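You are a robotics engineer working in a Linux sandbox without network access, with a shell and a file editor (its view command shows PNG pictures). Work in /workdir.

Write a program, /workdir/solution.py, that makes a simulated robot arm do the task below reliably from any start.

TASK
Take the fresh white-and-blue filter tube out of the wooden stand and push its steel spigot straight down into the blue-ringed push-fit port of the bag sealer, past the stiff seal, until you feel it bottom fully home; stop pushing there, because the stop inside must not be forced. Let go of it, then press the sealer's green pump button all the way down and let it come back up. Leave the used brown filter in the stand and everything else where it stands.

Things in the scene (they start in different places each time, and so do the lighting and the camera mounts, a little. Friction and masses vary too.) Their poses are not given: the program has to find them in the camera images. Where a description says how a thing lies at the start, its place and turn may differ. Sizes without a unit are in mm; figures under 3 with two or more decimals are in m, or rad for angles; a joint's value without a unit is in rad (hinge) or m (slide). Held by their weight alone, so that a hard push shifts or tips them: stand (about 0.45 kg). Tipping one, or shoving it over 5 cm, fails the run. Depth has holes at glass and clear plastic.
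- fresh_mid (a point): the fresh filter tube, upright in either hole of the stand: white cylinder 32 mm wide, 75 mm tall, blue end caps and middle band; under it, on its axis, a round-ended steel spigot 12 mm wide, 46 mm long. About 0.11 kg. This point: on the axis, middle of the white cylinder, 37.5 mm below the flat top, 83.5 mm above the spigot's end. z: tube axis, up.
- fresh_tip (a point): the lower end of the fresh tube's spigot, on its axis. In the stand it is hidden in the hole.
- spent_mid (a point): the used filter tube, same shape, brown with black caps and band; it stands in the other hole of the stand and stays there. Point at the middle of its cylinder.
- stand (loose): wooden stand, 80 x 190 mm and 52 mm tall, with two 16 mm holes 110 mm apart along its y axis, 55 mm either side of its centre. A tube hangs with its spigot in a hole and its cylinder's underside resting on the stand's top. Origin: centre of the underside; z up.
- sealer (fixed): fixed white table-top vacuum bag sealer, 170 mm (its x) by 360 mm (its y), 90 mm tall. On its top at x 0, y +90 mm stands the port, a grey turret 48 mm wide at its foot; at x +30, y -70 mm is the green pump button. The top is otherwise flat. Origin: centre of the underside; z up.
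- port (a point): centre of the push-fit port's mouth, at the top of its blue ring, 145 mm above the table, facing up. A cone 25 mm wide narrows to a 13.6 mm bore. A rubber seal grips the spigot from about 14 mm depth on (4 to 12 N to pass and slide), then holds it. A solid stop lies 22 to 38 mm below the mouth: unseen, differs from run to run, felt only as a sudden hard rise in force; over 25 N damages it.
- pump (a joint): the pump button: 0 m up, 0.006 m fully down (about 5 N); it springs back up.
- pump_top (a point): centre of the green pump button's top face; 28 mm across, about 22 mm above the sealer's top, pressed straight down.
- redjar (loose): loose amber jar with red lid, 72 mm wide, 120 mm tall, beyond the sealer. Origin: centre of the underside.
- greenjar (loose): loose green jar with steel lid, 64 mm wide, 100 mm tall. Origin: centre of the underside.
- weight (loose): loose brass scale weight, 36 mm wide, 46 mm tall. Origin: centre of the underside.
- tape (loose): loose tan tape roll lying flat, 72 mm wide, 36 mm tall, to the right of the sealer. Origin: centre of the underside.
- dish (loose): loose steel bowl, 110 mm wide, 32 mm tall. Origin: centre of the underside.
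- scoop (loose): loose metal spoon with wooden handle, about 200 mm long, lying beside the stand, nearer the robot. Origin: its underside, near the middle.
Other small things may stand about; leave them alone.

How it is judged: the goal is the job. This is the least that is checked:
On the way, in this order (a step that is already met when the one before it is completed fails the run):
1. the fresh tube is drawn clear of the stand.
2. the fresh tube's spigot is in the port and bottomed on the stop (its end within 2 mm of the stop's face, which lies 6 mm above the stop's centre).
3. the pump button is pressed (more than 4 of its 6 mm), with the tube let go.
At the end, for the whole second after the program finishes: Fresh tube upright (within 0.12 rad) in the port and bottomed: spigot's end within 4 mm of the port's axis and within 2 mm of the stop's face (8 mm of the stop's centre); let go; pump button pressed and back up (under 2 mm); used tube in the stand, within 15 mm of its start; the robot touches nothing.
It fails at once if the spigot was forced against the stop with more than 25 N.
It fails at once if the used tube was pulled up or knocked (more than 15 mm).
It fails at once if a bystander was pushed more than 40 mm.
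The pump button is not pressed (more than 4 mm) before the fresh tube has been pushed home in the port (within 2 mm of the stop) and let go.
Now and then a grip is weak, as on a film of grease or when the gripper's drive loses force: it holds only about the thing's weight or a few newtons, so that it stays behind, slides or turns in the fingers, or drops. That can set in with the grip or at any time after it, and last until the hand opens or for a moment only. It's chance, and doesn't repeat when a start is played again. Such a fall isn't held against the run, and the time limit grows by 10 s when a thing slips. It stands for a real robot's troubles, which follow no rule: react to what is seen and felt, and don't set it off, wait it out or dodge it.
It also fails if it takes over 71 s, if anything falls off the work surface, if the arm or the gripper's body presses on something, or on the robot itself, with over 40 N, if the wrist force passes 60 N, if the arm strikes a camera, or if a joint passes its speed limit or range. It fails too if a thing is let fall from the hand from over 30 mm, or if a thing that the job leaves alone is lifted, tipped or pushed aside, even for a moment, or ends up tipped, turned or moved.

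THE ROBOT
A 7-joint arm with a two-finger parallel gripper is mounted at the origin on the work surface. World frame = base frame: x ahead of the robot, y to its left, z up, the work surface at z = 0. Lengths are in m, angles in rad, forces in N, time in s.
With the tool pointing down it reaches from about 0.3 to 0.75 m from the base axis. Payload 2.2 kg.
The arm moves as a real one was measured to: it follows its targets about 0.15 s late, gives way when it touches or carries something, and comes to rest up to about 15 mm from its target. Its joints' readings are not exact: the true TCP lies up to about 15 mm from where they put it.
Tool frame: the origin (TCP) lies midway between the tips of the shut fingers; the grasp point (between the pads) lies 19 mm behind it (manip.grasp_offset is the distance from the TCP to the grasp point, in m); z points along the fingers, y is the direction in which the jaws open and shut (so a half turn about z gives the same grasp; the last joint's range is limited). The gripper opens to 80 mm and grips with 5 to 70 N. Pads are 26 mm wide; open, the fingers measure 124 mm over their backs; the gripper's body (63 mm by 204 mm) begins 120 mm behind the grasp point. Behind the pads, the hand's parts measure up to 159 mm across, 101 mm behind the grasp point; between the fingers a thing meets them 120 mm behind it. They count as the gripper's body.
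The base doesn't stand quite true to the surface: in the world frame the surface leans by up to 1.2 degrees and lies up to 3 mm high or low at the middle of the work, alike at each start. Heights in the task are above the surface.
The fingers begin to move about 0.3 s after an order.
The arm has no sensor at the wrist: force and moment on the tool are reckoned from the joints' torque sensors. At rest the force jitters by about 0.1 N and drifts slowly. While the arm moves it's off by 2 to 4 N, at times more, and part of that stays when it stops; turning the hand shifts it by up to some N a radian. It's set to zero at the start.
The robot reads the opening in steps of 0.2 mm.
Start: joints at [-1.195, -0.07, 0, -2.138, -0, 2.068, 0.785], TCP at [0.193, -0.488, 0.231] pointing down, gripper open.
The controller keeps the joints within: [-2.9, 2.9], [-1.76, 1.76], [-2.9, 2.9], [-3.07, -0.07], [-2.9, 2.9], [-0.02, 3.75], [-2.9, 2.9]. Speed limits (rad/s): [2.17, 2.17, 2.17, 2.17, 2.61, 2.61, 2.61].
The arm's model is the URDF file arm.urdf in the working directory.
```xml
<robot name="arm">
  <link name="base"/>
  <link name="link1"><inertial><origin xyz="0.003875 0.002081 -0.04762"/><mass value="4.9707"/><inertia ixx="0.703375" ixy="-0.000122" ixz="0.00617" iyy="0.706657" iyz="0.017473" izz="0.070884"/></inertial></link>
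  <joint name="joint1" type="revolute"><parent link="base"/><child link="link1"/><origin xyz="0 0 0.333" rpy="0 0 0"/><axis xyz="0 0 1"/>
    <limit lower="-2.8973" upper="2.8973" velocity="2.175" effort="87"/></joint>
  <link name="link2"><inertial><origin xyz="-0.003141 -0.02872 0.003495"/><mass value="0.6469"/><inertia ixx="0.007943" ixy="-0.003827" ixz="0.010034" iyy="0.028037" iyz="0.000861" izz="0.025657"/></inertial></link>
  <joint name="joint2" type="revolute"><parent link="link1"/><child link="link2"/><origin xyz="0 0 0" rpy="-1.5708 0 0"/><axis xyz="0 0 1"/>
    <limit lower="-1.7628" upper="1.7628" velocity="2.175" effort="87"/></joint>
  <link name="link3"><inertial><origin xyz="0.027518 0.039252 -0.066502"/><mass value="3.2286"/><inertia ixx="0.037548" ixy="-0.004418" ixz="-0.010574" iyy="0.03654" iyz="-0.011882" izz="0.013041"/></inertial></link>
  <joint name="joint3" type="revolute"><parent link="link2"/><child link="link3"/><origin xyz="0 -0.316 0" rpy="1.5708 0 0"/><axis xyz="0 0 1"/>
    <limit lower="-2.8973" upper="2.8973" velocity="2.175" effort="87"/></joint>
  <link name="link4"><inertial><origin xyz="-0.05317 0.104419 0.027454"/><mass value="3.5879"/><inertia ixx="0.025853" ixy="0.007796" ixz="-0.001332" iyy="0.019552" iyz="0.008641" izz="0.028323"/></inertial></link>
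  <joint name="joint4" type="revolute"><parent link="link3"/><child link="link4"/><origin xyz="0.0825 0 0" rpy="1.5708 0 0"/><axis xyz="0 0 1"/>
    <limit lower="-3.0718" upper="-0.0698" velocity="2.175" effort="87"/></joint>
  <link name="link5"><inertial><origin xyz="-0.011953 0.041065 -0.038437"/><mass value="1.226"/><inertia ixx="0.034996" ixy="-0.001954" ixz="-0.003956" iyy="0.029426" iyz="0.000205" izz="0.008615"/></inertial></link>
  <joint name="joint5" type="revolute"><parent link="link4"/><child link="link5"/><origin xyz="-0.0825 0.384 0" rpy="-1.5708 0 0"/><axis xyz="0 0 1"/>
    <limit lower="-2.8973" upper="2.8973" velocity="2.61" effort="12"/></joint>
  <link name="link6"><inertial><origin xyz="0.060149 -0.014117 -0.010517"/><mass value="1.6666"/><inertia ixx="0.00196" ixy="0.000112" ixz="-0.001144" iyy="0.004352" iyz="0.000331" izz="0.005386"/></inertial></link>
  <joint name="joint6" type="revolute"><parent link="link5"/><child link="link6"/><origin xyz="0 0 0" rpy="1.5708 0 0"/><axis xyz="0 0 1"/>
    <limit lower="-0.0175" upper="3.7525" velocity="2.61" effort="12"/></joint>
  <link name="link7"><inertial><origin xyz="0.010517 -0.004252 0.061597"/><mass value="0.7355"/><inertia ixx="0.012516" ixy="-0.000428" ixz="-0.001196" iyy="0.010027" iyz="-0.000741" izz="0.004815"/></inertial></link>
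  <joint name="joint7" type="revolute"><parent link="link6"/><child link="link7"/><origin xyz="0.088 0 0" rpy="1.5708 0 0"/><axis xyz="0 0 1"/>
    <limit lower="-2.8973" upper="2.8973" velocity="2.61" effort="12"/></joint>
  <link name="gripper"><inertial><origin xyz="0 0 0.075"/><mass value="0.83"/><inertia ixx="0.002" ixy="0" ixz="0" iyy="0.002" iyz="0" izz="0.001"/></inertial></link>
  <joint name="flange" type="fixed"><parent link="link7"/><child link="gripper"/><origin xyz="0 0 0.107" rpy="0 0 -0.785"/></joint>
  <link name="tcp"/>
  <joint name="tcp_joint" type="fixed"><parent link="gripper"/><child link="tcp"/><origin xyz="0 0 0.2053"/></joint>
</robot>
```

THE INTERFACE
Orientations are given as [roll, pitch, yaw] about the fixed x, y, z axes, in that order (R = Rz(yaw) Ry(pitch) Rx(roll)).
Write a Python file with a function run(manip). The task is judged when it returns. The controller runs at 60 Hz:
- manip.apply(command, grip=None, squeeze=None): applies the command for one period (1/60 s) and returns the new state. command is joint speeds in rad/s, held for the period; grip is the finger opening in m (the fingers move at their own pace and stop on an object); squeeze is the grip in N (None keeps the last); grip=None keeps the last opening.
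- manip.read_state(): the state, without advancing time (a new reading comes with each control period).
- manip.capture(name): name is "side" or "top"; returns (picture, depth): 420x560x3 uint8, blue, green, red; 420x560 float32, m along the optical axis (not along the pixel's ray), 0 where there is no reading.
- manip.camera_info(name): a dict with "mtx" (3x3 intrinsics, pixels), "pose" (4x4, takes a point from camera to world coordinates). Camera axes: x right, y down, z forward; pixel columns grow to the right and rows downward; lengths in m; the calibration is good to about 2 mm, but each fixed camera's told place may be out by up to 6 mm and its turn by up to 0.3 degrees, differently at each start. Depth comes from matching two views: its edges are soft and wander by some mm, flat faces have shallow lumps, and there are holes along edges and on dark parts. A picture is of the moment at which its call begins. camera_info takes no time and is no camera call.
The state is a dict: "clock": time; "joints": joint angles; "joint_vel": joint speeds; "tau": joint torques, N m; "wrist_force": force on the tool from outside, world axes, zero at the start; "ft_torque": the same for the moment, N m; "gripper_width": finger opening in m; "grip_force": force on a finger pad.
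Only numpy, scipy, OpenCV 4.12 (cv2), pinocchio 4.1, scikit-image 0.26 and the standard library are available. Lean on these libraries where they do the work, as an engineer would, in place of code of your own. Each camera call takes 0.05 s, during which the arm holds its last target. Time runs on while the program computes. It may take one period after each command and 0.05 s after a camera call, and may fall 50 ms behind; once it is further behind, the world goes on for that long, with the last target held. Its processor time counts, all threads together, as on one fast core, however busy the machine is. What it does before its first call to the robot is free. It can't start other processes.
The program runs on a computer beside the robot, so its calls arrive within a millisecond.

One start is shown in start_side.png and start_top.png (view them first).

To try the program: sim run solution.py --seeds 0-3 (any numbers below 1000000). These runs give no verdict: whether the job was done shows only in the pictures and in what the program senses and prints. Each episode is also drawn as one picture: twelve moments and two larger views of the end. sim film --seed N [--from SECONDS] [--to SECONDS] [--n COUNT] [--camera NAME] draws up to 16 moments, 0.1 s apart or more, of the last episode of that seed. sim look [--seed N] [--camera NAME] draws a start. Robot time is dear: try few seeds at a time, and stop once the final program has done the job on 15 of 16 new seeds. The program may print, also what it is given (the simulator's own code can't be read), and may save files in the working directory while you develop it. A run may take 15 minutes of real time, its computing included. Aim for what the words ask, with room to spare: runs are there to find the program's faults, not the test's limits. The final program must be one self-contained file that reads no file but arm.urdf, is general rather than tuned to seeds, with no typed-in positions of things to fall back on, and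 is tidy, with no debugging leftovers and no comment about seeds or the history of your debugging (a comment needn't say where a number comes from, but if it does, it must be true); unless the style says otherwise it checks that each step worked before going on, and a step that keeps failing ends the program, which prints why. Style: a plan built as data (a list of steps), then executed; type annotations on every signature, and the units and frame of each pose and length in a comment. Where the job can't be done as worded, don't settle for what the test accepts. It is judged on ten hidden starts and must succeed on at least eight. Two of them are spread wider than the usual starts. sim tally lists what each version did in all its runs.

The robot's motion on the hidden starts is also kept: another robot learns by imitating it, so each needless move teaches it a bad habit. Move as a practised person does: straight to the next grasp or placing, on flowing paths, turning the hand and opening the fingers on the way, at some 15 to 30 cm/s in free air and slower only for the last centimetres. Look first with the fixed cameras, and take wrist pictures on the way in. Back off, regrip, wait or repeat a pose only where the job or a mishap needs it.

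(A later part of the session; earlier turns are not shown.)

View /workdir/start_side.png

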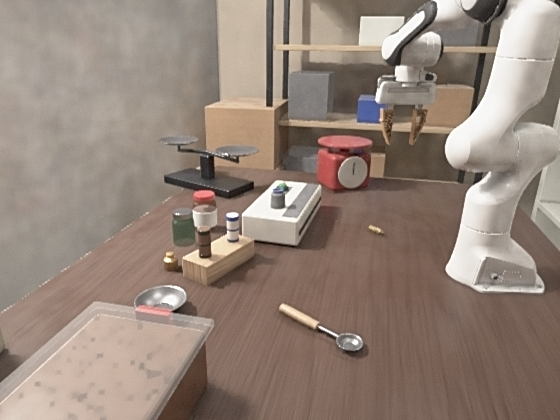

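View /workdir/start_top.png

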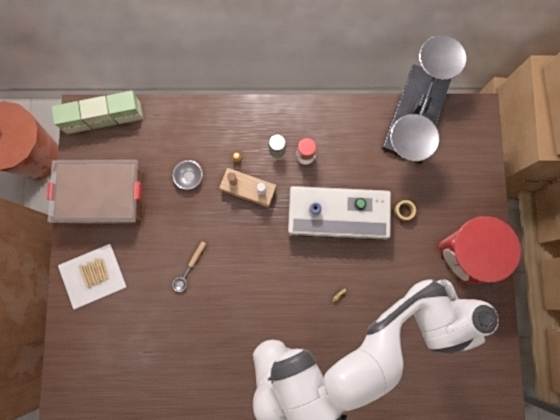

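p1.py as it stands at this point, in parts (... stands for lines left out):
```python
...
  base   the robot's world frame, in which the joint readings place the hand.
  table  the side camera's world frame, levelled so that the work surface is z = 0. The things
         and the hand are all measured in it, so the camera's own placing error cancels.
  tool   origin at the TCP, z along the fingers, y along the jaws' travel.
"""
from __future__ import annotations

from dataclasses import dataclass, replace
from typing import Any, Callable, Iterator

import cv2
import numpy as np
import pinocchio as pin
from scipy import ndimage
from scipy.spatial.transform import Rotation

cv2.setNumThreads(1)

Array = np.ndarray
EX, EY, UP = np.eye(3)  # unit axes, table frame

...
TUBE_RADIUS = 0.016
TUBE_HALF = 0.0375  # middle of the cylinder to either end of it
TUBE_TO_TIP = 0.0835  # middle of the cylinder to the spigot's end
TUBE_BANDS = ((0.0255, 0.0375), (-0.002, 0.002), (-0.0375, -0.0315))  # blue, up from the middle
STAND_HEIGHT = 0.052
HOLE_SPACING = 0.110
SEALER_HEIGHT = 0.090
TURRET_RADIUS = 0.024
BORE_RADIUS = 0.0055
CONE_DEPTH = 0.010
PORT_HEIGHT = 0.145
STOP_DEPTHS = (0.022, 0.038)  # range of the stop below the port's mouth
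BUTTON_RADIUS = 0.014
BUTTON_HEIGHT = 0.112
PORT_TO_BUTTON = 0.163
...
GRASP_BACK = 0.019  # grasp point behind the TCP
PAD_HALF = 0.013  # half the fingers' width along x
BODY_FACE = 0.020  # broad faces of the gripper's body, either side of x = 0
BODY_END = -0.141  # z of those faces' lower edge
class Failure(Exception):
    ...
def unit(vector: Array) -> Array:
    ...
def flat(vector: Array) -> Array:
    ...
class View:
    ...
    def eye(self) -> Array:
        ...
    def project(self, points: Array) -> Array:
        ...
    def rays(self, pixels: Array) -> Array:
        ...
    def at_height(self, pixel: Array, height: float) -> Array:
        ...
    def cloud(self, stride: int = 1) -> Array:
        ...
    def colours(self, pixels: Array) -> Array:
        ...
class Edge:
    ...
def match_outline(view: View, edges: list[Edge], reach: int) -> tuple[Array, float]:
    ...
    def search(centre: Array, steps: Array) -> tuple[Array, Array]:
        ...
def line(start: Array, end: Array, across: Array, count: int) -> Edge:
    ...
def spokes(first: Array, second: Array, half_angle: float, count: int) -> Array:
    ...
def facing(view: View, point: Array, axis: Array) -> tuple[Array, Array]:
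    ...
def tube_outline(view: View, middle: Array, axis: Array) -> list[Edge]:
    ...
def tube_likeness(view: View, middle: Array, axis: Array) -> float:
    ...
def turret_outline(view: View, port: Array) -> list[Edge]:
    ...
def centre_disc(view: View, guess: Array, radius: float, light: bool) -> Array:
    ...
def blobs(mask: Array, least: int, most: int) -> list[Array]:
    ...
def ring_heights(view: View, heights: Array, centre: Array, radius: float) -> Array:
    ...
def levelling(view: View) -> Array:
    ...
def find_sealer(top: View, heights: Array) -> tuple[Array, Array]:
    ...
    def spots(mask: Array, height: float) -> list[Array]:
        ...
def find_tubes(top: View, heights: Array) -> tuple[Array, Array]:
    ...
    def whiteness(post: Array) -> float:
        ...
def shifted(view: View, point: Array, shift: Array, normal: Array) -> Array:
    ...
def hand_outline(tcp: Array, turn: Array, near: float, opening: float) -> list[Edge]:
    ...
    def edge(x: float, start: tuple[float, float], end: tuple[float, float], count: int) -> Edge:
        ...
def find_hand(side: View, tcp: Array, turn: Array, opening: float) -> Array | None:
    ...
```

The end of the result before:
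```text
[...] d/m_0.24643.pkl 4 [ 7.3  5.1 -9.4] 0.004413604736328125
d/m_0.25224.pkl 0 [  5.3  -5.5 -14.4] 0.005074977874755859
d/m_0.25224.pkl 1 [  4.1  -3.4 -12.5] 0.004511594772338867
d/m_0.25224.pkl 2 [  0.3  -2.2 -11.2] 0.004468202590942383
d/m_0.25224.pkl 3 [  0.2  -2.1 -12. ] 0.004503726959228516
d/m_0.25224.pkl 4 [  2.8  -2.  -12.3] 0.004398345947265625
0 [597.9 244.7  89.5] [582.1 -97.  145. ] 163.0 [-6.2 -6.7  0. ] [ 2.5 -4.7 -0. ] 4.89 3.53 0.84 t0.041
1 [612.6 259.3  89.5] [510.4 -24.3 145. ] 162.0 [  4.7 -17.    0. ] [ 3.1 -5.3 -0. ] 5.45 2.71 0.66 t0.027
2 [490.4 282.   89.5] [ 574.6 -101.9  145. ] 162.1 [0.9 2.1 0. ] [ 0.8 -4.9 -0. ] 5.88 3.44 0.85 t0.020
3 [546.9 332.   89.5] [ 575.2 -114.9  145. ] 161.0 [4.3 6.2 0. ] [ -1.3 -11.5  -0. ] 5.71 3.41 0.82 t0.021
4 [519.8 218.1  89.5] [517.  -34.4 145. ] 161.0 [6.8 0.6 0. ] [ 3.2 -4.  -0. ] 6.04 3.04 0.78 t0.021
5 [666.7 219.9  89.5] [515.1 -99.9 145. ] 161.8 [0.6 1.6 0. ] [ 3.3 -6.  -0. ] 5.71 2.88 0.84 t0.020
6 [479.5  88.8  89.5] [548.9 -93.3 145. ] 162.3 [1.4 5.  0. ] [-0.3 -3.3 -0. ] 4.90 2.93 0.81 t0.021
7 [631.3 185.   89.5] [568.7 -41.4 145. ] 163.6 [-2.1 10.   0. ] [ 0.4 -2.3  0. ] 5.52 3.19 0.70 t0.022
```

```bash
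cd /workdir; sed -i 's/BORE_RADIUS = 0.0055/BORE_RADIUS = 0.006  # its dark part, seen from above/' p1.py
cat > p2.py <<'E'


# ---------------------------------------------------------------- the arm

PERIOD = 1 / 60  # s
CRUISE = 0.30  # m/s in free air
ACCELERATION = 0.8  # m/s^2
LAG = 0.14  # s by which the arm trails its target
MODEL = pin.buildModelFromUrdf("arm.urdf")
DATA = MODEL.createData()
TCP = MODEL.getFrameId("tcp")


def arch(start: Array, rise: float, crown: float, fall: float, goal: Array) -> Array:
    """Path points (m, table frame): straight up by rise, over in a curve drawn toward the height
    crown, and straight down by fall onto goal."""
    first, last = start + rise * UP, goal + fall * UP
    controls = np.array([first, flat(first) + max(crown, first[2]) * UP if rise else first,
                         flat(last) + max(crown, last[2]) * UP, last])
    return np.vstack([start, BPoly(controls[:, None], [0, 1])(np.linspace(0, 1, 120)), goal])


class Arm:
    """Steers the TCP in the table frame, and feeds the readings back against sag and friction."""

    def __init__(self, manip: Any, base: Array) -> None:
        self.manip = manip
        self.base = pin.SE3(base)  # base to table frame, m
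        self.state = manip.read_state()
        self.joints = np.array(self.state["joints"])  # the controller's target, rad
        self.offset = np.zeros(3)  # seen TCP less the joints' TCP, m, table frame
        self.easing = np.zeros(3)  # part of the offset not yet steered out, m, table frame
        self.aim, self.aim_turn = self.pose()  # where the TCP should be, m, table frame
        self.due, self.due_turn = self.pose()  # the same, delayed by the arm's lag
        self.trim = np.zeros(6)  # integrated error, m and rad, table frame
        self.force = np.zeros(3)  # smoothed force on the tool, N
        self.speed = 0.0  # along the path, m/s
        self.opening = 0.08  # ordered, m
        self.squeeze = 50.0  # N

    @property
    def clock(self) -> float:
        return self.state["clock"]

    @property
    def width(self) -> float:
        """The fingers' measured opening (m)."""
        return self.state["gripper_width"]

    def pose(self) -> tuple[Array, Array]:
        """The TCP's place (m) and turn, table frame."""
        pin.framesForwardKinematics(MODEL, DATA, np.array(self.state["joints"]))
        pose = self.base * DATA.oMf[TCP]
        return pose.translation + self.offset, pose.rotation.copy()

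    def correct(self, error: Array) -> None:
        """Take in that the TCP was seen this far (m, table frame) from where it was thought."""
        self.offset = self.offset + error
        self.easing = self.easing + error
        self.due = self.due + error

    def tick(self) -> None:
        """Drive toward the aim for one control period."""
        self.easing = 0.88 * self.easing
        aim = self.aim + self.easing
        before, self.state = self.clock, self.manip.read_state()
        share = 1 - np.exp(-(PERIOD + self.clock - before) / LAG)
        self.due = self.due + share * (aim - self.due)
        self.due_turn = pin.exp3(share * pin.log3(self.aim_turn @ self.due_turn.T)) @ self.due_turn
        place, turn = self.pose()
        error = np.r_[self.due - place, pin.log3(self.due_turn @ turn.T)]
        most = np.repeat([0.04, 0.12], 3)
        self.trim = np.clip(self.trim + 5.0 * PERIOD * error, -most, most)
        extra = self.trim + 0.8 * error
        target = self.base.actInv(pin.SE3(pin.exp3(extra[3:]) @ self.aim_turn, aim + extra[:3]))
        rates = (self.solve(target) - self.joints) / PERIOD
        rates /= max(1.0, np.max(np.abs(rates) / (0.75 * MODEL.velocityLimit)))
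        self.joints = self.joints + rates * PERIOD
        self.state = self.manip.apply(rates, grip=self.opening, squeeze=self.squeeze)
        self.force += 0.25 * (np.array(self.state["wrist_force"]) - self.force)

    def solve(self, target: pin.SE3) -> Array:
        """Joints (rad) near the present target for a TCP pose (m, base frame), elbow upright."""
        joints = self.joints
        for _ in range(2):
            jacobian = pin.computeFrameJacobian(MODEL, DATA, joints, TCP, pin.LOCAL_WORLD_ALIGNED)
            pose = pin.updateFramePlacement(MODEL, DATA, TCP)
            rows = np.vstack([jacobian, 0.1 * np.eye(7)[2]])
            error = np.r_[target.translation - pose.translation,
                          pin.log3(target.rotation @ pose.rotation.T), -0.1 * joints[2]]
            joints = joints + np.linalg.solve(rows.T @ rows + 1e-4 * np.eye(7), rows.T @ error)
            joints = np.clip(joints, MODEL.lowerPositionLimit + 0.05, MODEL.upperPositionLimit - 0.05)
        return joints

    def during(self, seconds: float) -> Iterator[float]:
        """Keep driving for that long; yields the time gone (s) after each period."""
        start = self.clock
        while self.clock - start < seconds:
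            self.tick()
            yield self.clock - start

    def along(self, path: Array, turn: Array, end_speed: float = 0.0) -> Iterator[tuple[float, float]]:
        """Follow path points (m, table frame), turning the hand in the middle stretch, to arrive
        at end_speed (m/s). Yields the lengths (m) gone and left after each period."""
        lengths = np.r_[0.0, np.cumsum(np.linalg.norm(np.diff(path, axis=0), axis=1))]
        total = lengths[-1]
        if total < 1e-4:
            return
        marks, spacing = np.linspace(0.0, total, 150, retstep=True)
        points = np.column_stack([np.interp(marks, lengths, c) for c in path.T])
        bend = np.linalg.norm(np.gradient(np.gradient(points, spacing, axis=0), spacing, axis=0), axis=1)
        first_turn, swing = self.aim_turn, pin.log3(turn @ self.aim_turn.T)
        limit = np.minimum(np.sqrt(ACCELERATION / (bend + 1e-6)), end_speed + 0.02 + 3.5 * (total - marks))
        limit = np.minimum(limit, min(CRUISE, 0.55 * total / (np.linalg.norm(swing) + 1e-6)))
        limit[-1] = end_speed
        reserve = 2 * ACCELERATION * marks
        limit = np.sqrt(np.maximum(np.minimum.accumulate((limit**2 + reserve)[::-1])[::-1] - reserve, 1e-4))
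        gone = 0.0
        while gone < total:
            self.speed = min(self.speed + ACCELERATION * PERIOD, np.interp(gone, marks, limit))
            gone = min(gone + self.speed * PERIOD, total)
            self.aim = np.array([np.interp(gone, lengths, c) for c in path.T])
            phase = np.clip((gone / total - 0.15) / 0.65, 0.0, 1.0)
            self.aim_turn = pin.exp3(phase**2 * (3 - 2 * phase) * swing) @ first_turn
            self.tick()
            yield gone, total - gone
        self.speed = end_speed

    def move(self, path: Array, turn: Array, end_speed: float = 0.0) -> None:
        """Follow a path (m, table frame) to its end."""
        for _ in self.along(path, turn, end_speed):
            pass
E
sed -i 's/^from scipy.spatial.transform import Rotation/from scipy.interpolate import BPoly/' p1.py
cat > p3.py <<'E'

np.set_printoptions(precision=1,suppress=True,linewidth=200)
def run(manip):
    def grab(n,pose=None):
        i=manip.camera_info(n);return View(*manip.capture(n),i['mtx'],i['pose'] if pose is None else pose)
    top=grab('top');top.pose=levelling(top)@top.pose
    H=np.nan_to_num(top.cloud()[...,2]);port,but=find_sealer(top,H);f,u=find_tubes(top,H)
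    side=grab('side');B=levelling(side);side.pose=B@side.pose
    s,c=match_outline(side,tube_outline(side,f,UP),14);fs=shifted(side,f,s,UP)
    port=port+fs-f;but=but+fs-f;s,c2=match_outline(side,turret_outline(side,port),4);ft=flat(port)+.09*UP
    dp=shifted(side,ft,s,facing(side,ft,UP)[0])-ft;print('dp',dp*1e3);port=port+flat(dp);but=but+flat(dp)
    arm=Arm(manip,B);manip.arm=arm
    def down(p):
        x=-facing(side,p,UP)[0];return np.column_stack([x,np.cross(-UP,x),-UP])
    def hand(tag,use=True):
        p,R=arm.pose();h=find_hand(grab('side',side.pose),p,R,arm.width);print(tag,'%.2f'%arm.clock,'hand err',(h-p)*1e3)
        if use: arm.correct(h-p)
    g=fs-.004*UP;marks=[.13,.08,.05]
    for gone,left in arm.along(arch(arm.aim,0,.25,.06,g),down(g)):
        if marks and left<marks[0]: marks.pop(0);hand('reach')
        if left<.006: arm.opening=0
    for t in arm.during(2):
        if arm.state['grip_force']>30: break
    p,R=arm.pose();print('grip',arm.clock,arm.width,(p-g)*1e3,arm.force)
    hold=R.T@(fs-p);hold[1]=0
    def tube(tag):
        p,R=arm.pose();m=p+R@hold;v=grab('side',side.pose)
        s,c=match_outline(v,tube_outline(v,m,UP),12);m2=shifted(v,m,s,R[:,0]);h=find_hand(v,p,R,arm.width)
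        print(tag,'%.2f'%arm.clock,'tube err',(m2-m)*1e3,'%.2f %.2f'%(c,tube_likeness(v,m2,UP)),'hand',(h-p)*1e3,arm.width,arm.state['grip_force']);return m2-m
    Rp=down(port);g=port+(TUBE_TO_TIP+.008)*UP-Rp@hold;marks=[.06,.02];first=True
    for gone,left in arm.along(arch(arm.aim,.06,.30,.012,g),Rp,.025):
        if first and gone>.05: first=False;tube('lift')
        if marks and left<marks[0]: marks.pop(0);arm.correct(tube('over'))
    F=[]
    for i,t in enumerate(arm.during(6)):
        p,R=arm.pose();tip=p+R@hold+TUBE_TO_TIP*R[:,2];depth=port[2]-tip[2]
        if depth<-.002 or not F: F.append(arm.force.copy());zero=np.mean(F,axis=0)
        f=arm.force-zero
        arm.aim=arm.aim-(.025 if depth<.01 else .015)*PERIOD*UP+flat(f-np.clip(f,-2,2))*.003*PERIOD
        if i%5==0: print('%.2f'%t,(tip-port)*1e3,f,arm.trim*1e3)
        if f[2]>17 or depth>.043: break
    print('end',(tip-port)*1e3,f)
    arm.aim[2]=arm.due[2]=p[2];arm.speed=0;arm.opening=.06
    tube('home')
    for i,t in enumerate(arm.during(1.)):
        arm.trim[2]*=.88
        if i%5==0: print('%.2f'%t,(arm.pose()[0]-p)*1e3,arm.force-zero,arm.trim*1e3,arm.width)
        if arm.width>.045: break
    for gone,left in arm.along(arch(arm.aim,.045,.285,.02,but+.008*UP),Rp,.02):
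        if gone>.07: arm.opening=0
    zero=arm.force.copy()
    for i,t in enumerate(arm.during(3)):
        arm.aim=arm.aim-.02*PERIOD*UP;f=arm.force-zero
        if i%4==0: print('%.2f'%t,(arm.pose()[0]-but)*1e3,f,arm.width)
        if f[2]>13: break
    arm.speed=0;arm.aim[2]=arm.due[2]=arm.pose()[0][2]
    arm.move(np.array([arm.aim,arm.aim+.04*UP]),Rp)
E
cat > wrap.py <<'E'

import pickle as _pk
_run=run
class _W:
    def __init__(s,m): s.m=m;s.log=[];s.shots=[];s.arm=None
    def __getattr__(s,k): return getattr(s.m,k)
    def apply(s,c,**k):
        st=s.m.apply(c,**k);a=s.arm
        s.log.append((st,np.array(c),k,a and (a.aim.copy(),a.due.copy(),a.pose()[0],a.trim.copy(),a.force.copy())));return st
    def capture(s,n):
        st=s.m.read_state();r=s.m.capture(n);s.shots.append((n,st,r));return r
def run(manip):
    w=_W(manip);info={n:manip.camera_info(n) for n in('top','side')};k="%.5f"%abs(info['top']['pose'][0][3]);print('key',k)
    try: _run(w)
    finally: _pk.dump((info,w.log,w.shots),open(f'd/r_{k}.pkl','wb'))
E
cat p1.py p2.py p3.py wrap.py > dev.py; sim run dev.py --seeds 0-1
```

```text
seed 0: ran (14.42 s)
  peaks (forces smoothed over 0.04 s; joint_speed as a share of its limit): {'wrist_N': 19.21, 'joint_speed': 0.4}
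  printed:
    key 0.25224
    dp [1.5 0.4 1.7]
    reach 2.88 hand err [  1.2  -2.9 -13.9]
    reach 3.13 hand err [-0.9 -0.1 -1.7]
    reach 3.37 hand err [-0.1  0.6  0.5]
    grip 4.6833 0.029445000000000002 [ 0.9 -1.   0.5] [-0.9  0.8 -1.3]
    lift 5.03 tube err [-2.9 -1.1  0.4] 4.68 0.87 hand [-1.1 -0.3  0.1] 0.029143000000000002 49.89526924677193
    over 6.37 tube err [2.3 0.6 1.3] 4.95 0.87 hand [ 2.9  0.7 -0.4] 0.029143000000000002 49.89593520294875
    over 6.63 tube err [-0.1 -0.   0.1] 4.47 0.87 hand [ 0.5 -1.2 -1.1] 0.029143000000000002 49.895846103318036
    0.02 [-1.5  3.8  7.7] [0. 0. 0.] [  2.5  -1.1  13.   -3.8 -22.1  13.7]
    0.10 [-0.7 -4.3  4.2] [-0.2 -0.8 -0.3] [  2.9  -0.3  15.8  -6.7 -24.5  15.7]
    0.18 [ 1.3 -4.1  5.8] [-0.3 -0.8  1. ] [  3.    2.3  17.6  -9.2 -24.7  18.5]
    0.27 [3.2 3.1 7.2] [0.7 0.1 0.5] [  2.2   3.2  17.7 -11.5 -23.   18.4]
    0.35 [3.1 9.  6.2] [0.9 0.  0.8] [  0.9   1.   16.5 -14.  -21.   12.9]
    0.43 [-0.2  6.8  2.4] [0.8 0.7 0.9] [  0.2  -2.4  15.3 -16.4 -20.8   5.3]
    0.52 [-2.8 -0.7 -2. ] [1.  0.3 0. ] [  0.6  -3.9  14.9 -17.5 -22.5  -0.2]
    0.60 [-2.6 -5.5 -4.4] [0.7 0.6 0.5] [  1.8  -2.6  15.3 -17.6 -23.8  -1.5]
    0.68 [-0.8 -3.8 -4.4] [0.7 0.2 0.1] [  2.6  -0.4  15.3 -17.3 -23.   -1.4]
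    0.77 [-0.   1.3 -4.9] [ 0.6  0.4 -0.1] [  2.9   0.3  14.4 -17.  -21.4  -2.9]
    0.85 [ 0.9  3.  -6.8] [ 0.7 -0.6  2.4] [  3.   -0.9  13.1 -16.6 -20.1  -5.5]
    0.93 [ 0.7  0.3 -9.7] [ 0.9 -0.1  2.7] [  2.7  -1.8  11.9 -14.9 -18.5  -7.6]
    1.02 [  1.1  -2.  -14.1] [0.9 0.6 3.9] [  2.6  -1.7  11.4 -13.  -17.7  -7.9]
    1.10 [  1.5  -1.6 -15.4] [1.1 1.8 4.7] [  2.1  -1.   11.5 -11.  -16.3  -7.4]
    1.18 [  1.4  -1.4 -15.8] [1.8 1.5 4.2] [  1.6  -0.5  11.3  -9.2 -15.3  -7.3]
    1.27 [  1.4  -1.4 -16. ] [1.5 1.1 5.8] [  1.1  -0.1  10.7  -7.3 -14.2  -7.3]
    1.35 [  1.4  -1.4 -16.2] [0.9 0.9 8.4] [  0.6   0.3   9.6  -5.4 -13.1  -7.2]
    1.43 [  1.4  -1.4 -16.4] [ 0.3  0.7 11.4] [  0.1   0.7   8.   -3.6 -11.9  -7.2]
    1.52 [  1.4  -1.4 -16.7] [ 0.1  0.5 14. ] [ -0.4   1.1   6.   -1.7 -10.6  -7.1]
    1.60 [  1.1  -1.3 -18.4] [ 0.8  1.1 13.9] [-0.8  1.6  3.7  0.2 -9.3 -7.1]
    1.68 [  0.7  -1.3 -22. ] [ 0.8  0.2 13.3] [-1.1  1.9  2.   2.2 -7.7 -7. ]
    1.77 [  0.8  -1.3 -25.4] [ 1.4  0.7 12.2] [-1.2  2.3  1.3  4.2 -5.7 -7. ]
    1.85 [  0.8  -1.3 -27.6] [ 1.6  1.  13.1] [-1.4  2.7  1.4  6.2 -3.9 -7. ]
    1.93 [  0.8  -1.2 -27.7] [ 1.3  1.2 12. ] [-1.6  3.   1.4  8.  -2.4 -6.9]
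    2.02 [  0.8  -1.1 -27.8] [ 0.8  0.8 12.9] [-1.9  3.4  0.9  9.7 -0.9 -6.7]
    2.10 [  0.8  -1.1 -27.9] [ 0.4  0.3 14.7] [-2.1  3.7 -0.  11.4  0.6 -6.5]
    2.18 [  0.7  -1.  -28. ] [ 0.1  0.1 17.1] [-2.3  4.  -1.4 13.   1.9 -6.3]
    end [  0.7  -1.  -28. ] [ 0.1  0.1 17.1]
    home 9.15 tube err [-1.2 -0.3 -0.1] 4.87 0.85 hand [ 0.3 -2.2 -1.2] 0.029143000000000002 49.930386152118444
    0.07 [-0.   0.  -0.1] [ 0.  -0.  18.1] [-2.3  4.  -1.2 13.3  2.2 -6.3] 0.029143000000000002
    0.15 [0.1 0.  0.1] [-0.1 -0.2 19.3] [-2.5  4.3 -0.6 14.7  3.5 -6. ] 0.029143000000000002
    0.23 [0.1 0.1 0.1] [-0.1 -0.2 17.4] [-2.8  4.6 -0.4 16.2  4.9 -5.7] 0.029143000000000002
    0.32 [0.1 0.1 0.1] [-0.4 -0.5 16.9] [-3.   4.8 -0.2 17.6  6.3 -5.4] 0.029143000000000002
    0.40 [ 0.   0.3 -0.2] [ 0.3 -0.6 13. ] [-3.3  5.1 -0.1 18.9  7.8 -5. ] 0.031559000000000004
    0.48 [-3.   1.4 -5.9] [ 0.1 -0.5  5.4] [-3.1  5.   0.6 19.3  7.7 -4.3] 0.038505000000000005
    0.57 [ -5.3   1.9 -12. ] [ 0.2 -1.   1.6] [-1.6  4.6  2.9 18.1  2.6 -3.2] 0.046508
    0.02 [-0.3  7.2 17.2] [-0.  -0.1 -0.1] 0.00045300000000000006
    0.08 [-5.5  1.1  9.1] [-1.2 -0.9 -0.9] 0.00045300000000000006
    0.15 [-6.9 -4.   4.4] [-1.7 -1.4 -1.6] 0.00045300000000000006
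    0.22 [-4.6 -4.4  4.4] [-2.9 -2.4 -0.4] 0.00045300000000000006
    0.28 [ 0.7 -1.2  7.4] [-1.5 -2.7 -1.1] 0.00045300000000000006
    0.35 [5.3 3.7 9.5] [-0.7 -2.1 -0.9] 0.00045300000000000006
    0.42 [6.1 6.7 8.5] [-0.  -1.1 -0.9] 0.00045300000000000006
    0.48 [3.6 5.7 4.5] [ 0.8 -0.4 -0.1] 0.00045300000000000006
    0.55 [ 0.1  2.1 -0.1] [ 0.9 -0.2  1.2] 0.00045300000000000006
    0.62 [-1.4 -0.7 -2.3] [0.6 1.4 4.2] 0.00045300000000000006
    0.68 [-0.8 -0.7 -1.7] [-1.6  1.2  4.9] 0.00045300000000000006
    0.75 [-0.8 -0.6 -1.8] [-2.5  0.4  4.2] 0.00045300000000000006
    0.82 [-1.  -0.5 -2. ] [-2.4 -0.1  4.9] 0.00045300000000000006
    0.88 [-1.  -0.5 -2.3] [-2.7 -0.1  6.7] 0.00045300000000000006
    0.95 [-1.  -0.5 -2.6] [-3.7  0.1 10.4] 0.00045300000000000006
    1.02 [-1.  -0.5 -2.9] [-4.5  0.2 13.2] 0.00045300000000000006
seed 1: ran (13.98 s)
  peaks (forces smoothed over 0.04 s; joint_speed as a share of its limit): {'wrist_N': 18.69, 'joint_speed': 0.42}
  printed:
    key 0.23495
    dp [2.3 0.5 2.1]
    reach 2.93 hand err [  0.6  -3.7 -12.1]
    reach 3.18 hand err [-0.4  0.7 -0.7]
    reach 3.42 hand err [ 0.1  0.2 -0.6]
    grip 4.75 0.029596 [ 3.9 -9.1  1.2] [ 1.6  1.4 -0.4]
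    lift 5.10 tube err [-2.9 -1.2  1.4] 4.53 0.78 hand [-0.8 -2.3 -0.8] 0.029143000000000002 49.93060796521604
    over 6.33 tube err [1.  0.2 5.1] 4.09 0.89 hand [ 2.4 -1.   4. ] 0.029143000000000002 49.93060070089996
    over 6.60 tube err [-0.1 -0.  -0.5] 4.46 0.87 hand [ 1.2 -0.6 -0.8] 0.029143000000000002 49.93053277954459
    0.02 [-3.2 15.9 10.1] [0. 0. 0.] [  4.6  10.7   8.4  -1.9 -32.2  14. ]
    0.10 [ 1.  21.5  5.9] [ 0.5  1.2 -0.1] [  5.3   3.1  10.4  -3.5 -31.8   2.4]
    0.18 [2.6 7.8 6. ] [-0.5  0.4  0.1] [  4.7  -3.7  12.   -4.9 -28.9  -4.7]
    0.27 [  2.1 -11.3   7.1] [-0.4 -2.4  0.1] [  4.1  -3.2  12.   -6.3 -24.5  -0.3]
    0.35 [  1.2 -15.7   6.4] [-0.9 -5.   0.8] [  4.    3.1  10.9  -7.7 -19.6   9.7]
    0.43 [ 0.4 -1.6  3.3] [-0.5 -3.9  0.7] [  3.9   7.8   9.5  -9.2 -16.1  15.1]
    0.52 [ 0.3 13.8  0.1] [-1.  -0.8  5.7] [  3.9   5.2   8.7 -10.5 -15.8   9.2]
    0.60 [ 0.8  9.8 -0.3] [-0.7  2.6  4.2] [  3.5  -0.8   7.6  -8.3 -16.2  -1.2]
    0.68 [-1.5 -4.2 -4.6] [-0.3  2.3  2.2] [  3.4  -3.5   6.5  -5.1 -16.7  -5.3]
    0.77 [  0.2 -11.2  -7.2] [0.5 2.  6.1] [  3.8  -0.6   6.2  -3.3 -17.2   0.5]
    0.85 [-0.  -5.2 -8.4] [ 0.6 -0.6  4. ] [  3.8   2.9   5.7  -5.2 -16.8   8.4]
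    0.93 [  0.8   2.6 -11.9] [ 0.4 -2.1  2.9] [  3.8   3.4   5.3  -7.4 -16.9  10.7]
    1.02 [  1.    1.5 -14.1] [ 0.4 -2.8  4. ] [  3.4   1.7   5.5  -6.9 -16.5   6.3]
    1.10 [  0.9  -0.6 -14.6] [2.  0.4 4.6] [  3.    0.8   5.5  -4.6 -15.9   1.2]
    1.18 [  0.9  -0.7 -14.8] [1.3 2.3 5.9] [  2.6   0.4   5.1  -2.8 -15.1  -2.1]
    1.27 [  0.8  -0.6 -15. ] [1.2 2.6 7.9] [  2.3   0.    4.2  -1.7 -14.3  -4.7]
    1.35 [  0.8  -0.6 -15.4] [ 0.5  3.1 10.3] [  2.   -0.3   2.9  -0.6 -13.4  -7.2]
    1.43 [  0.9  -0.6 -15.6] [-0.2  2.6 13.4] [  1.7  -0.6   1.2   0.4 -12.3  -9.6]
    1.52 [  0.9  -0.6 -16.8] [-0.   2.8 12.6] [  1.4  -0.8  -0.9   1.1 -10.9 -11.6]
    1.60 [  1.   -0.6 -20.6] [ 0.3  2.7 12.3] [  1.2  -0.8  -2.5   1.5  -9.2 -13.1]
    1.68 [  1.4  -0.7 -24.1] [-0.5  2.1 15.8] [  0.9  -0.8  -3.    1.8  -7.3 -14.3]
    1.77 [  1.4  -0.8 -24. ] [-1.8  2.3 16.5] [  0.5  -0.7  -3.2   2.   -5.2 -15.2]
    1.85 [  1.4  -0.8 -24.1] [-2.   2.4 16.7] [  0.   -0.6  -4.    2.2  -3.2 -15.7]
    end [  1.4  -0.8 -24.1] [-2.   2.6 17.2]
    home 8.80 tube err [-1.1 -0.2  1.2] 4.19 0.86 hand [ 0.4 -0.1 -1. ] 0.029143000000000002 49.98299463652074
    0.07 [-0.1  0.  -0.1] [-2.   2.5 17.9] [ -0.2  -0.4  -3.9   2.3  -2.  -15.9] 0.029143000000000002
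    0.15 [ 0. -0.  0.] [-2.1  2.5 18.8] [ -0.6  -0.2  -2.    2.5  -0.1 -16.1] 0.029143000000000002
    0.23 [ 0.1 -0.   0.1] [-2.5  2.6 17. ] [ -1.    0.1  -1.1   2.8   2.  -16.1] 0.029143000000000002
    0.32 [ 0.1 -0.   0.1] [-2.6  2.5 16.1] [ -1.5   0.4  -0.6   3.    4.  -16.2] 0.029143000000000002
    0.40 [-0.  -0.1 -0. ] [-1.5  1.5 12.2] [ -1.9   0.7  -0.3   3.2   6.1 -16.2] 0.031559000000000004
    0.48 [-2.4  0.  -3.7] [-0.7  1.2  4.4] [ -2.    1.    0.2   3.3   7.1 -16. ] 0.038505000000000005
    0.57 [-4.1  0.2 -7.6] [-0.3  0.6  2.5] [ -1.1   1.2   1.8   3.1   4.4 -15.7] 0.046508
    0.02 [ 0.9  7.  18. ] [-0.2  0.1  0.2] 0.00045300000000000006
    0.08 [-0.4  1.9 13.8] [-0.3 -0.8 -0. ] 0.00045300000000000006
    0.15 [-1.9 -3.2  9. ] [-1.2 -2.1  0.2] 0.00045300000000000006
    0.22 [-2.3 -5.   5. ] [-1.4 -3.   0. ] 0.00045300000000000006
    0.28 [-1.3 -3.3  3.7] [-1.2 -3.4  1. ] 0.00045300000000000006
    0.35 [ 0.7 -0.3  4.4] [-1.3 -3.4  2.1] 0.00045300000000000006
    0.42 [2.2 2.3 4.9] [-1.  -3.6  2.1] 0.00045300000000000006
    0.48 [2.3 3.1 4.7] [-0.2 -3.3  1.9] 0.00045300000000000006
    0.55 [2.  2.6 3.8] [ 0.2 -2.1  1.9] 0.00045300000000000006
    0.62 [1.8 2.3 1.9] [ 0.2 -1.7  2.5] 0.00045300000000000006
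    0.68 [ 1.8  2.2 -0.6] [ 0.5 -0.1  3.1] 0.00045300000000000006
    0.75 [ 2.   2.1 -1.4] [-1.6  0.7  8.9] 0.00045300000000000006
    0.82 [ 2.   2.  -1.3] [-2.5  0.7 10.5] 0.00045300000000000006
    0.88 [ 1.8  2.  -1.5] [-1.9  0.9 11.6] 0.00045300000000000006
    0.95 [ 1.7  2.  -1.7] [-0.9  1.  13.3] 0.00045300000000000006
seed 0 drawn, picture: /workdir/pics/film_13_0.png
seed 1 drawn, picture: /workdir/pics/film_13_1.png
2 run
```

```bash
cd /workdir; cat > ident.py <<'E'
import numpy as np,pickle,pinocchio as pin
from scipy.optimize import least_squares
M=pin.buildModelFromUrdf('arm.urdf');D=M.createData();G=M.getFrameId('gripper')
KQ=np.array([40,30,50,25,35,25,10.]);KD=np.array([4,6,5,5,3,2,1.])
class Plant:
    def __init__(s,x,q): s.x=x;s.q=q.copy();s.v=np.zeros(7);s.c=q.copy();s.f=q.copy();s.h=[q.copy()]*40
    def step(s,rate):
        x=s.x;dt=1/180
        Mm=pin.crba(M,D,s.q);Mm=np.triu(Mm)+np.triu(Mm,1).T+np.eye(7)*x[6];J=pin.computeFrameJacobian(M,D,s.q,G,pin.LOCAL_WORLD_ALIGNED)
        K=x[0]*np.diag(KQ)+x[1]*J.T@np.diag([750]*3+[15]*3)@J;B=x[2]*np.diag(KD)+x[3]*J.T@np.diag([37]*3+[2]*3)@J
        for _ in range(3):
            s.c=s.c+rate*dt;s.h=s.h[1:]+[s.c];n=x[4]/dt;i=int(n);c=s.h[-1-i]*(1-n+i)+s.h[-2-i]*(n-i)
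            s.f=s.f+(c-s.f)*(dt/(dt+x[5]))
            s.v=np.linalg.solve(Mm+dt*(B+np.diag(x[7:14]/np.sqrt(s.v**2+.004**2))),Mm@s.v+dt*(K@(s.f-s.q)+x[14:21]));s.q=s.q+dt*s.v
def load():
    o=pickle.load(open('d/m_0.23495.pkl','rb'));q0=o['shots'][0][0]['joints']
    A=[(l[0]['clock'],l[1],l[0]['joints']) for l in o['log']][:480]
    _,log,_=pickle.load(open('d/r_0.23495.pkl','rb'));c=q0.copy();B=[]
    for st,r,_,_ in log:
        c=c+r/60
        if st['clock']<4.4:B.append((st['clock'],c,st['joints']))
    return q0,A,B
if __name__=="__main__":
    q0,A,B=load()
    def res(x):
        out=[]
        for L in(A,B):
            p=Plant(x,q0);t=L[0][0]-1/60
            for tt,c,q in L:
                for _ in range(round((tt-t)*60)-1):p.step(np.zeros(7))
                p.step((c-p.c)*60);t=tt;out.append(p.q-q)
        return np.ravel(out)
    x0=np.r_[1,1,1,1,.03,.02,.1,[.4]*7,[0]*7]
    r=least_squares(res,x0,bounds=(np.r_[[0]*14,[-2]*7],np.r_[[5]*4,.15,.2,1,[3]*14]),max_nfev=25,x_scale='jac')
    np.set_printoptions(precision=3,suppress=True);print(res(x0).std(),r.fun.reshape(-1,7).std(0)*1e3,r.x);np.save('plant.npy',r.x)
E
OMP_NUM_THREADS=1 python3 ident.py
```

```text
0.014859539504772142 [3.134 2.142 2.081 2.138 3.098 2.467 2.797] [ 0.937  0.999  1.026  0.799  0.051  0.026  0.008  1.101  1.58   0.738
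  0.688  1.073  0.875  0.367 -0.325  1.024 -0.09  -0.679  0.031 -0.212
 -0.002]
```

```bash
cd /workdir; python3 - <<'E'
s=open('p2.py').read()
s=s.replace('''LAG = 0.14  # s by which the arm trails its target
''','''SMOOTHING = 0.35  # share per period of each of the two filters on the joint path
DELAY = 5  # periods from a command to the arm's answer
# The arm's servo, as a model that fits its logged motion: springs and dampers at the joints
# (N m/rad, N m s/rad) and at the flange (N/m, N s/m, then as for joints), and dry friction (N m).
JOINT_SPRING = np.diag([38.0, 28.0, 47.0, 23.0, 33.0, 23.0, 9.0])
JOINT_DAMPER = np.diag([4.0, 6.0, 5.0, 5.0, 3.0, 2.0, 1.0])
FLANGE_SPRING = np.diag([750.0] * 3 + [15.0] * 3)
FLANGE_DAMPER = np.diag([30.0] * 3 + [1.6] * 3)
FRICTION = np.array([0.9, 1.2, 0.6, 0.6, 0.9, 0.7, 0.3])
''').replace('TCP = MODEL.getFrameId("tcp")','TCP, FLANGE = MODEL.getFrameId("tcp"), MODEL.getFrameId("gripper")')
a=s.index('class Arm');b=s.index('    def solve')
s=s[:a]+'''class Arm:
    """Steers the TCP in the table frame, making up for the servo's lag, friction and sag."""

    def __init__(self, manip: Any, base: Array) -> None:
        self.manip = manip
        self.base = pin.SE3(base)  # base to table frame, m
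        self.state = manip.read_state()
        self.clock = self.state["clock"]  # time that the path has reached, s
        self.target = np.array(self.state["joints"])  # the servo's target, rad
        self.wanted = self.rough = self.smooth = self.target  # joint path, by filter stage, rad
        self.rates = np.zeros(7)  # of the smooth joint path, rad/s
        self.sent = deque([self.target] * DELAY, DELAY)  # that path's last periods, rad
        self.trim = np.zeros(7)  # integrated following error, rad
        self.offset = np.zeros(3)  # seen TCP less the joints' TCP, m, table frame
        self.easing = np.zeros(3)  # part of the offset not yet steered out, m, table frame
        self.aim, self.aim_turn = self.pose()  # where the TCP is sent, m, table frame
        self.speed = 0.0  # of the aim, m/s
        self.force = np.zeros(3)  # smoothed force on the tool, N
        self.load: float | None = None  # upward contact force, N; None in free air
        self.opening = OPEN  # as ordered, m

    @property
    def width(self) -> float:
        """The fingers' measured opening (m)."""
        return self.state["gripper_width"]

    def pose(self) -> tuple[Array, Array]:
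        """The TCP's place (m) and turn, table frame."""
        pin.framesForwardKinematics(MODEL, DATA, np.array(self.state["joints"]))
        pose = self.base * DATA.oMf[TCP]
        return pose.translation + self.offset, pose.rotation.copy()

    def correct(self, error: Array) -> None:
        """Take in that the TCP was seen this far (m, table frame) from where it was thought."""
        self.offset = self.offset + error
        self.easing = self.easing + error

    def tick(self) -> None:
        """Drive toward the aim for one control period."""
        self.clock += PERIOD
        self.easing = 0.9 * self.easing
        aim = self.base.actInv(pin.SE3(self.aim_turn, self.aim + self.easing - self.offset))
        self.wanted = solve_joints(self.wanted, aim, 2)
        self.rough = self.rough + SMOOTHING * (self.wanted - self.rough)
        rates = SMOOTHING * (self.rough - self.smooth) / PERIOD
        change, self.rates = (rates - self.rates) / PERIOD, rates
        self.smooth = self.smooth + rates * PERIOD
        self.sent.append(self.smooth)
        self.state = self.manip.read_state()
        if self.clock < self.state["clock"] + PERIOD / 2:  # this period went on a picture
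            self.clock = max(self.clock, self.state["clock"] - 3 * PERIOD)
            return
        if self.load is None:
            error = self.sent[0] - self.state["joints"]
            self.trim = np.clip(self.trim + KI * PERIOD * error, -0.06, 0.06)
        command = (self.smooth + self.trim + self.lead(change) - self.target) / PERIOD
        command /= max(1.0, np.max(np.abs(command) / (0.8 * MODEL.velocityLimit)))
        self.target = self.target + command * PERIOD
        self.state = self.manip.apply(command, grip=self.opening, squeeze=SQUEEZE)
        self.force = self.force + 0.25 * (self.state["wrist_force"] - self.force)

    def lead(self, change: Array) -> Array:
        """How far (rad) the target must be ahead of the path at a joint acceleration (rad/s^2).
        Under a load the hand is left to give way upward, but not to swerve or tilt."""
        mass = pin.crba(MODEL, DATA, self.smooth)
        flange, tool = (pin.computeFrameJacobian(MODEL, DATA, self.smooth, frame, pin.LOCAL_WORLD_ALIGNED)
                        for frame in (FLANGE, TCP))
        give = np.linalg.inv(JOINT_SPRING + flange.T @ FLANGE_SPRING @ flange)
        damper = JOINT_DAMPER + flange.T @ FLANGE_DAMPER @ flange
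        lead = give @ (mass @ change + damper @ self.rates + FRICTION * np.tanh(self.rates / VF))
        if self.load:
            swerve = tool @ give @ tool[2] * self.load * (1, 1, 0, 1, 1, 1)
            lead -= np.linalg.pinv(tool) @ swerve
        return lead

'''+s[s.index('    def during'):]
s=s.replace('class Arm','''def solve_joints(joints: Array, goal: pin.SE3, rounds: int) -> Array:
    """Joints (rad) near the given ones for a TCP pose (m, base frame), with the elbow upright."""
    for _ in range(rounds):
        jacobian = pin.computeFrameJacobian(MODEL, DATA, joints, TCP, pin.LOCAL_WORLD_ALIGNED)
        pose = pin.updateFramePlacement(MODEL, DATA, TCP)
        rows = np.vstack([jacobian, 0.1 * np.eye(7)[2]])
        error = np.r_[goal.translation - pose.translation,
                      pin.log3(goal.rotation @ pose.rotation.T), -0.1 * joints[2]]
        joints = joints + np.linalg.solve(rows.T @ rows + 1e-4 * np.eye(7), rows.T @ error)
        joints = np.clip(joints, MODEL.lowerPositionLimit + 0.1, MODEL.upperPositionLimit - 0.1)
    return joints


class Arm''',1).replace('PERIOD = 1 / 60  # s\n','PERIOD = 1 / 60  # s\nKI=3.0\nVF=.02\nOPEN = 0.08  # m between the fingers\nSQUEEZE = 50.0  # N\n')
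open('p2.py','w').write(s)
s=open('p1.py').read().replace('from dataclasses','from collections import deque\nfrom dataclasses');open('p1.py','w').write(s)
E
cat p1.py p2.py > lib.py; cat > t2.py <<'E'
import lib,numpy as np,pinocchio as pin
from lib import *
from ident import Plant
np.set_printoptions(precision=1,suppress=True,linewidth=200)
class Fake:
    def __init__(s,x): s.p=Plant(x,np.array([-1.195,-.07,0,-2.138,0,2.068,.785]));s.t=0;s.mx=0
    def read_state(s): return dict(clock=s.t,joints=s.p.q.copy(),wrist_force=np.zeros(3),gripper_width=.08)
    def apply(s,c,**k): s.p.step(c);s.t+=1/60;s.mx=max(s.mx,abs(s.p.v).max());return s.read_state()
if __name__=="__main__":
 for ki,vf,fr in [(0,.02,1),(2,.02,1),(3,.02,1),(4,.02,1),(3,.05,1),(3,.02,.6),(3,.02,1.4)]:
    lib.KI=ki;lib.VF=vf;x=np.load('plant.npy');x[7:14]*=fr;m=Fake(x);a=Arm(m,np.eye(4));out=[]
    for args,es in(((0,.25,.06,np.array([.6,.25,.085])),0),((.06,.3,.012,np.array([.55,-.08,.233])),.025),((.045,.285,.02,np.array([.58,-.24,.12])),.025)):
        marks=[.13,.06];E=[]
        for g,l in a.along(arch(a.aim,*args),a.aim_turn,es):
            if marks and l<marks[0]:
                marks.pop(0)
                for _ in range(3):m.apply(np.zeros(7))
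        for t in a.during(.6):
            a.aim=a.aim-es*PERIOD*UP;p,R=a.pose();E.append([np.linalg.norm(flat(p-a.aim)),np.linalg.norm(pin.log3(R@a.aim_turn.T))])
        E=np.array(E)*1e3;out.append(np.r_[E[::12,0],E[:,1].max()])
    print(ki,vf,fr,*out,'%.2f %.2f'%(m.t,m.mx))
E
python3 t2.py
```

```text
0 0.02 1 [1.7 2.  2.1 2.2 8.1] [2.1 1.9 2.3 2.3 7.7] [1.9 1.8 2.  7.9] 9.52 0.74
2 0.02 1 [2.  1.  0.8 1.  7.8] [6.  4.5 3.  1.5 8.1] [3.5 2.4 1.1 2.8] 9.52 0.75
3 0.02 1 [1.2 1.3 1.2 0.7 8.8] [ 5.9  3.7  0.3  0.5 10.3] [1.7 0.5 0.6 7.6] 9.52 0.75
4 0.02 1 [2.  1.1 0.1 0.3 9.1] [ 5.4  1.8  1.7  1.5 11.3] [0.6 0.7 1.2 9. ] 9.52 0.74
3 0.05 1 [1.  1.2 1.2 0.9 7.9] [5.9 3.6 0.7 0.5 9.8] [1.6 0.4 1.3 6.2] 9.52 0.75
3 0.02 0.6 [0.6 0.4 0.5 0.5 3.9] [5.1 1.9 0.6 0.7 5. ] [1.9 0.7 0.5 5.6] 9.52 0.76
3 0.02 1.4 [ 1.7  1.7  1.8  1.7 10. ] [ 7.2  5.1  1.8  0.4 12.8] [1.9 0.6 0.6 8.2] 9.52 0.75
```

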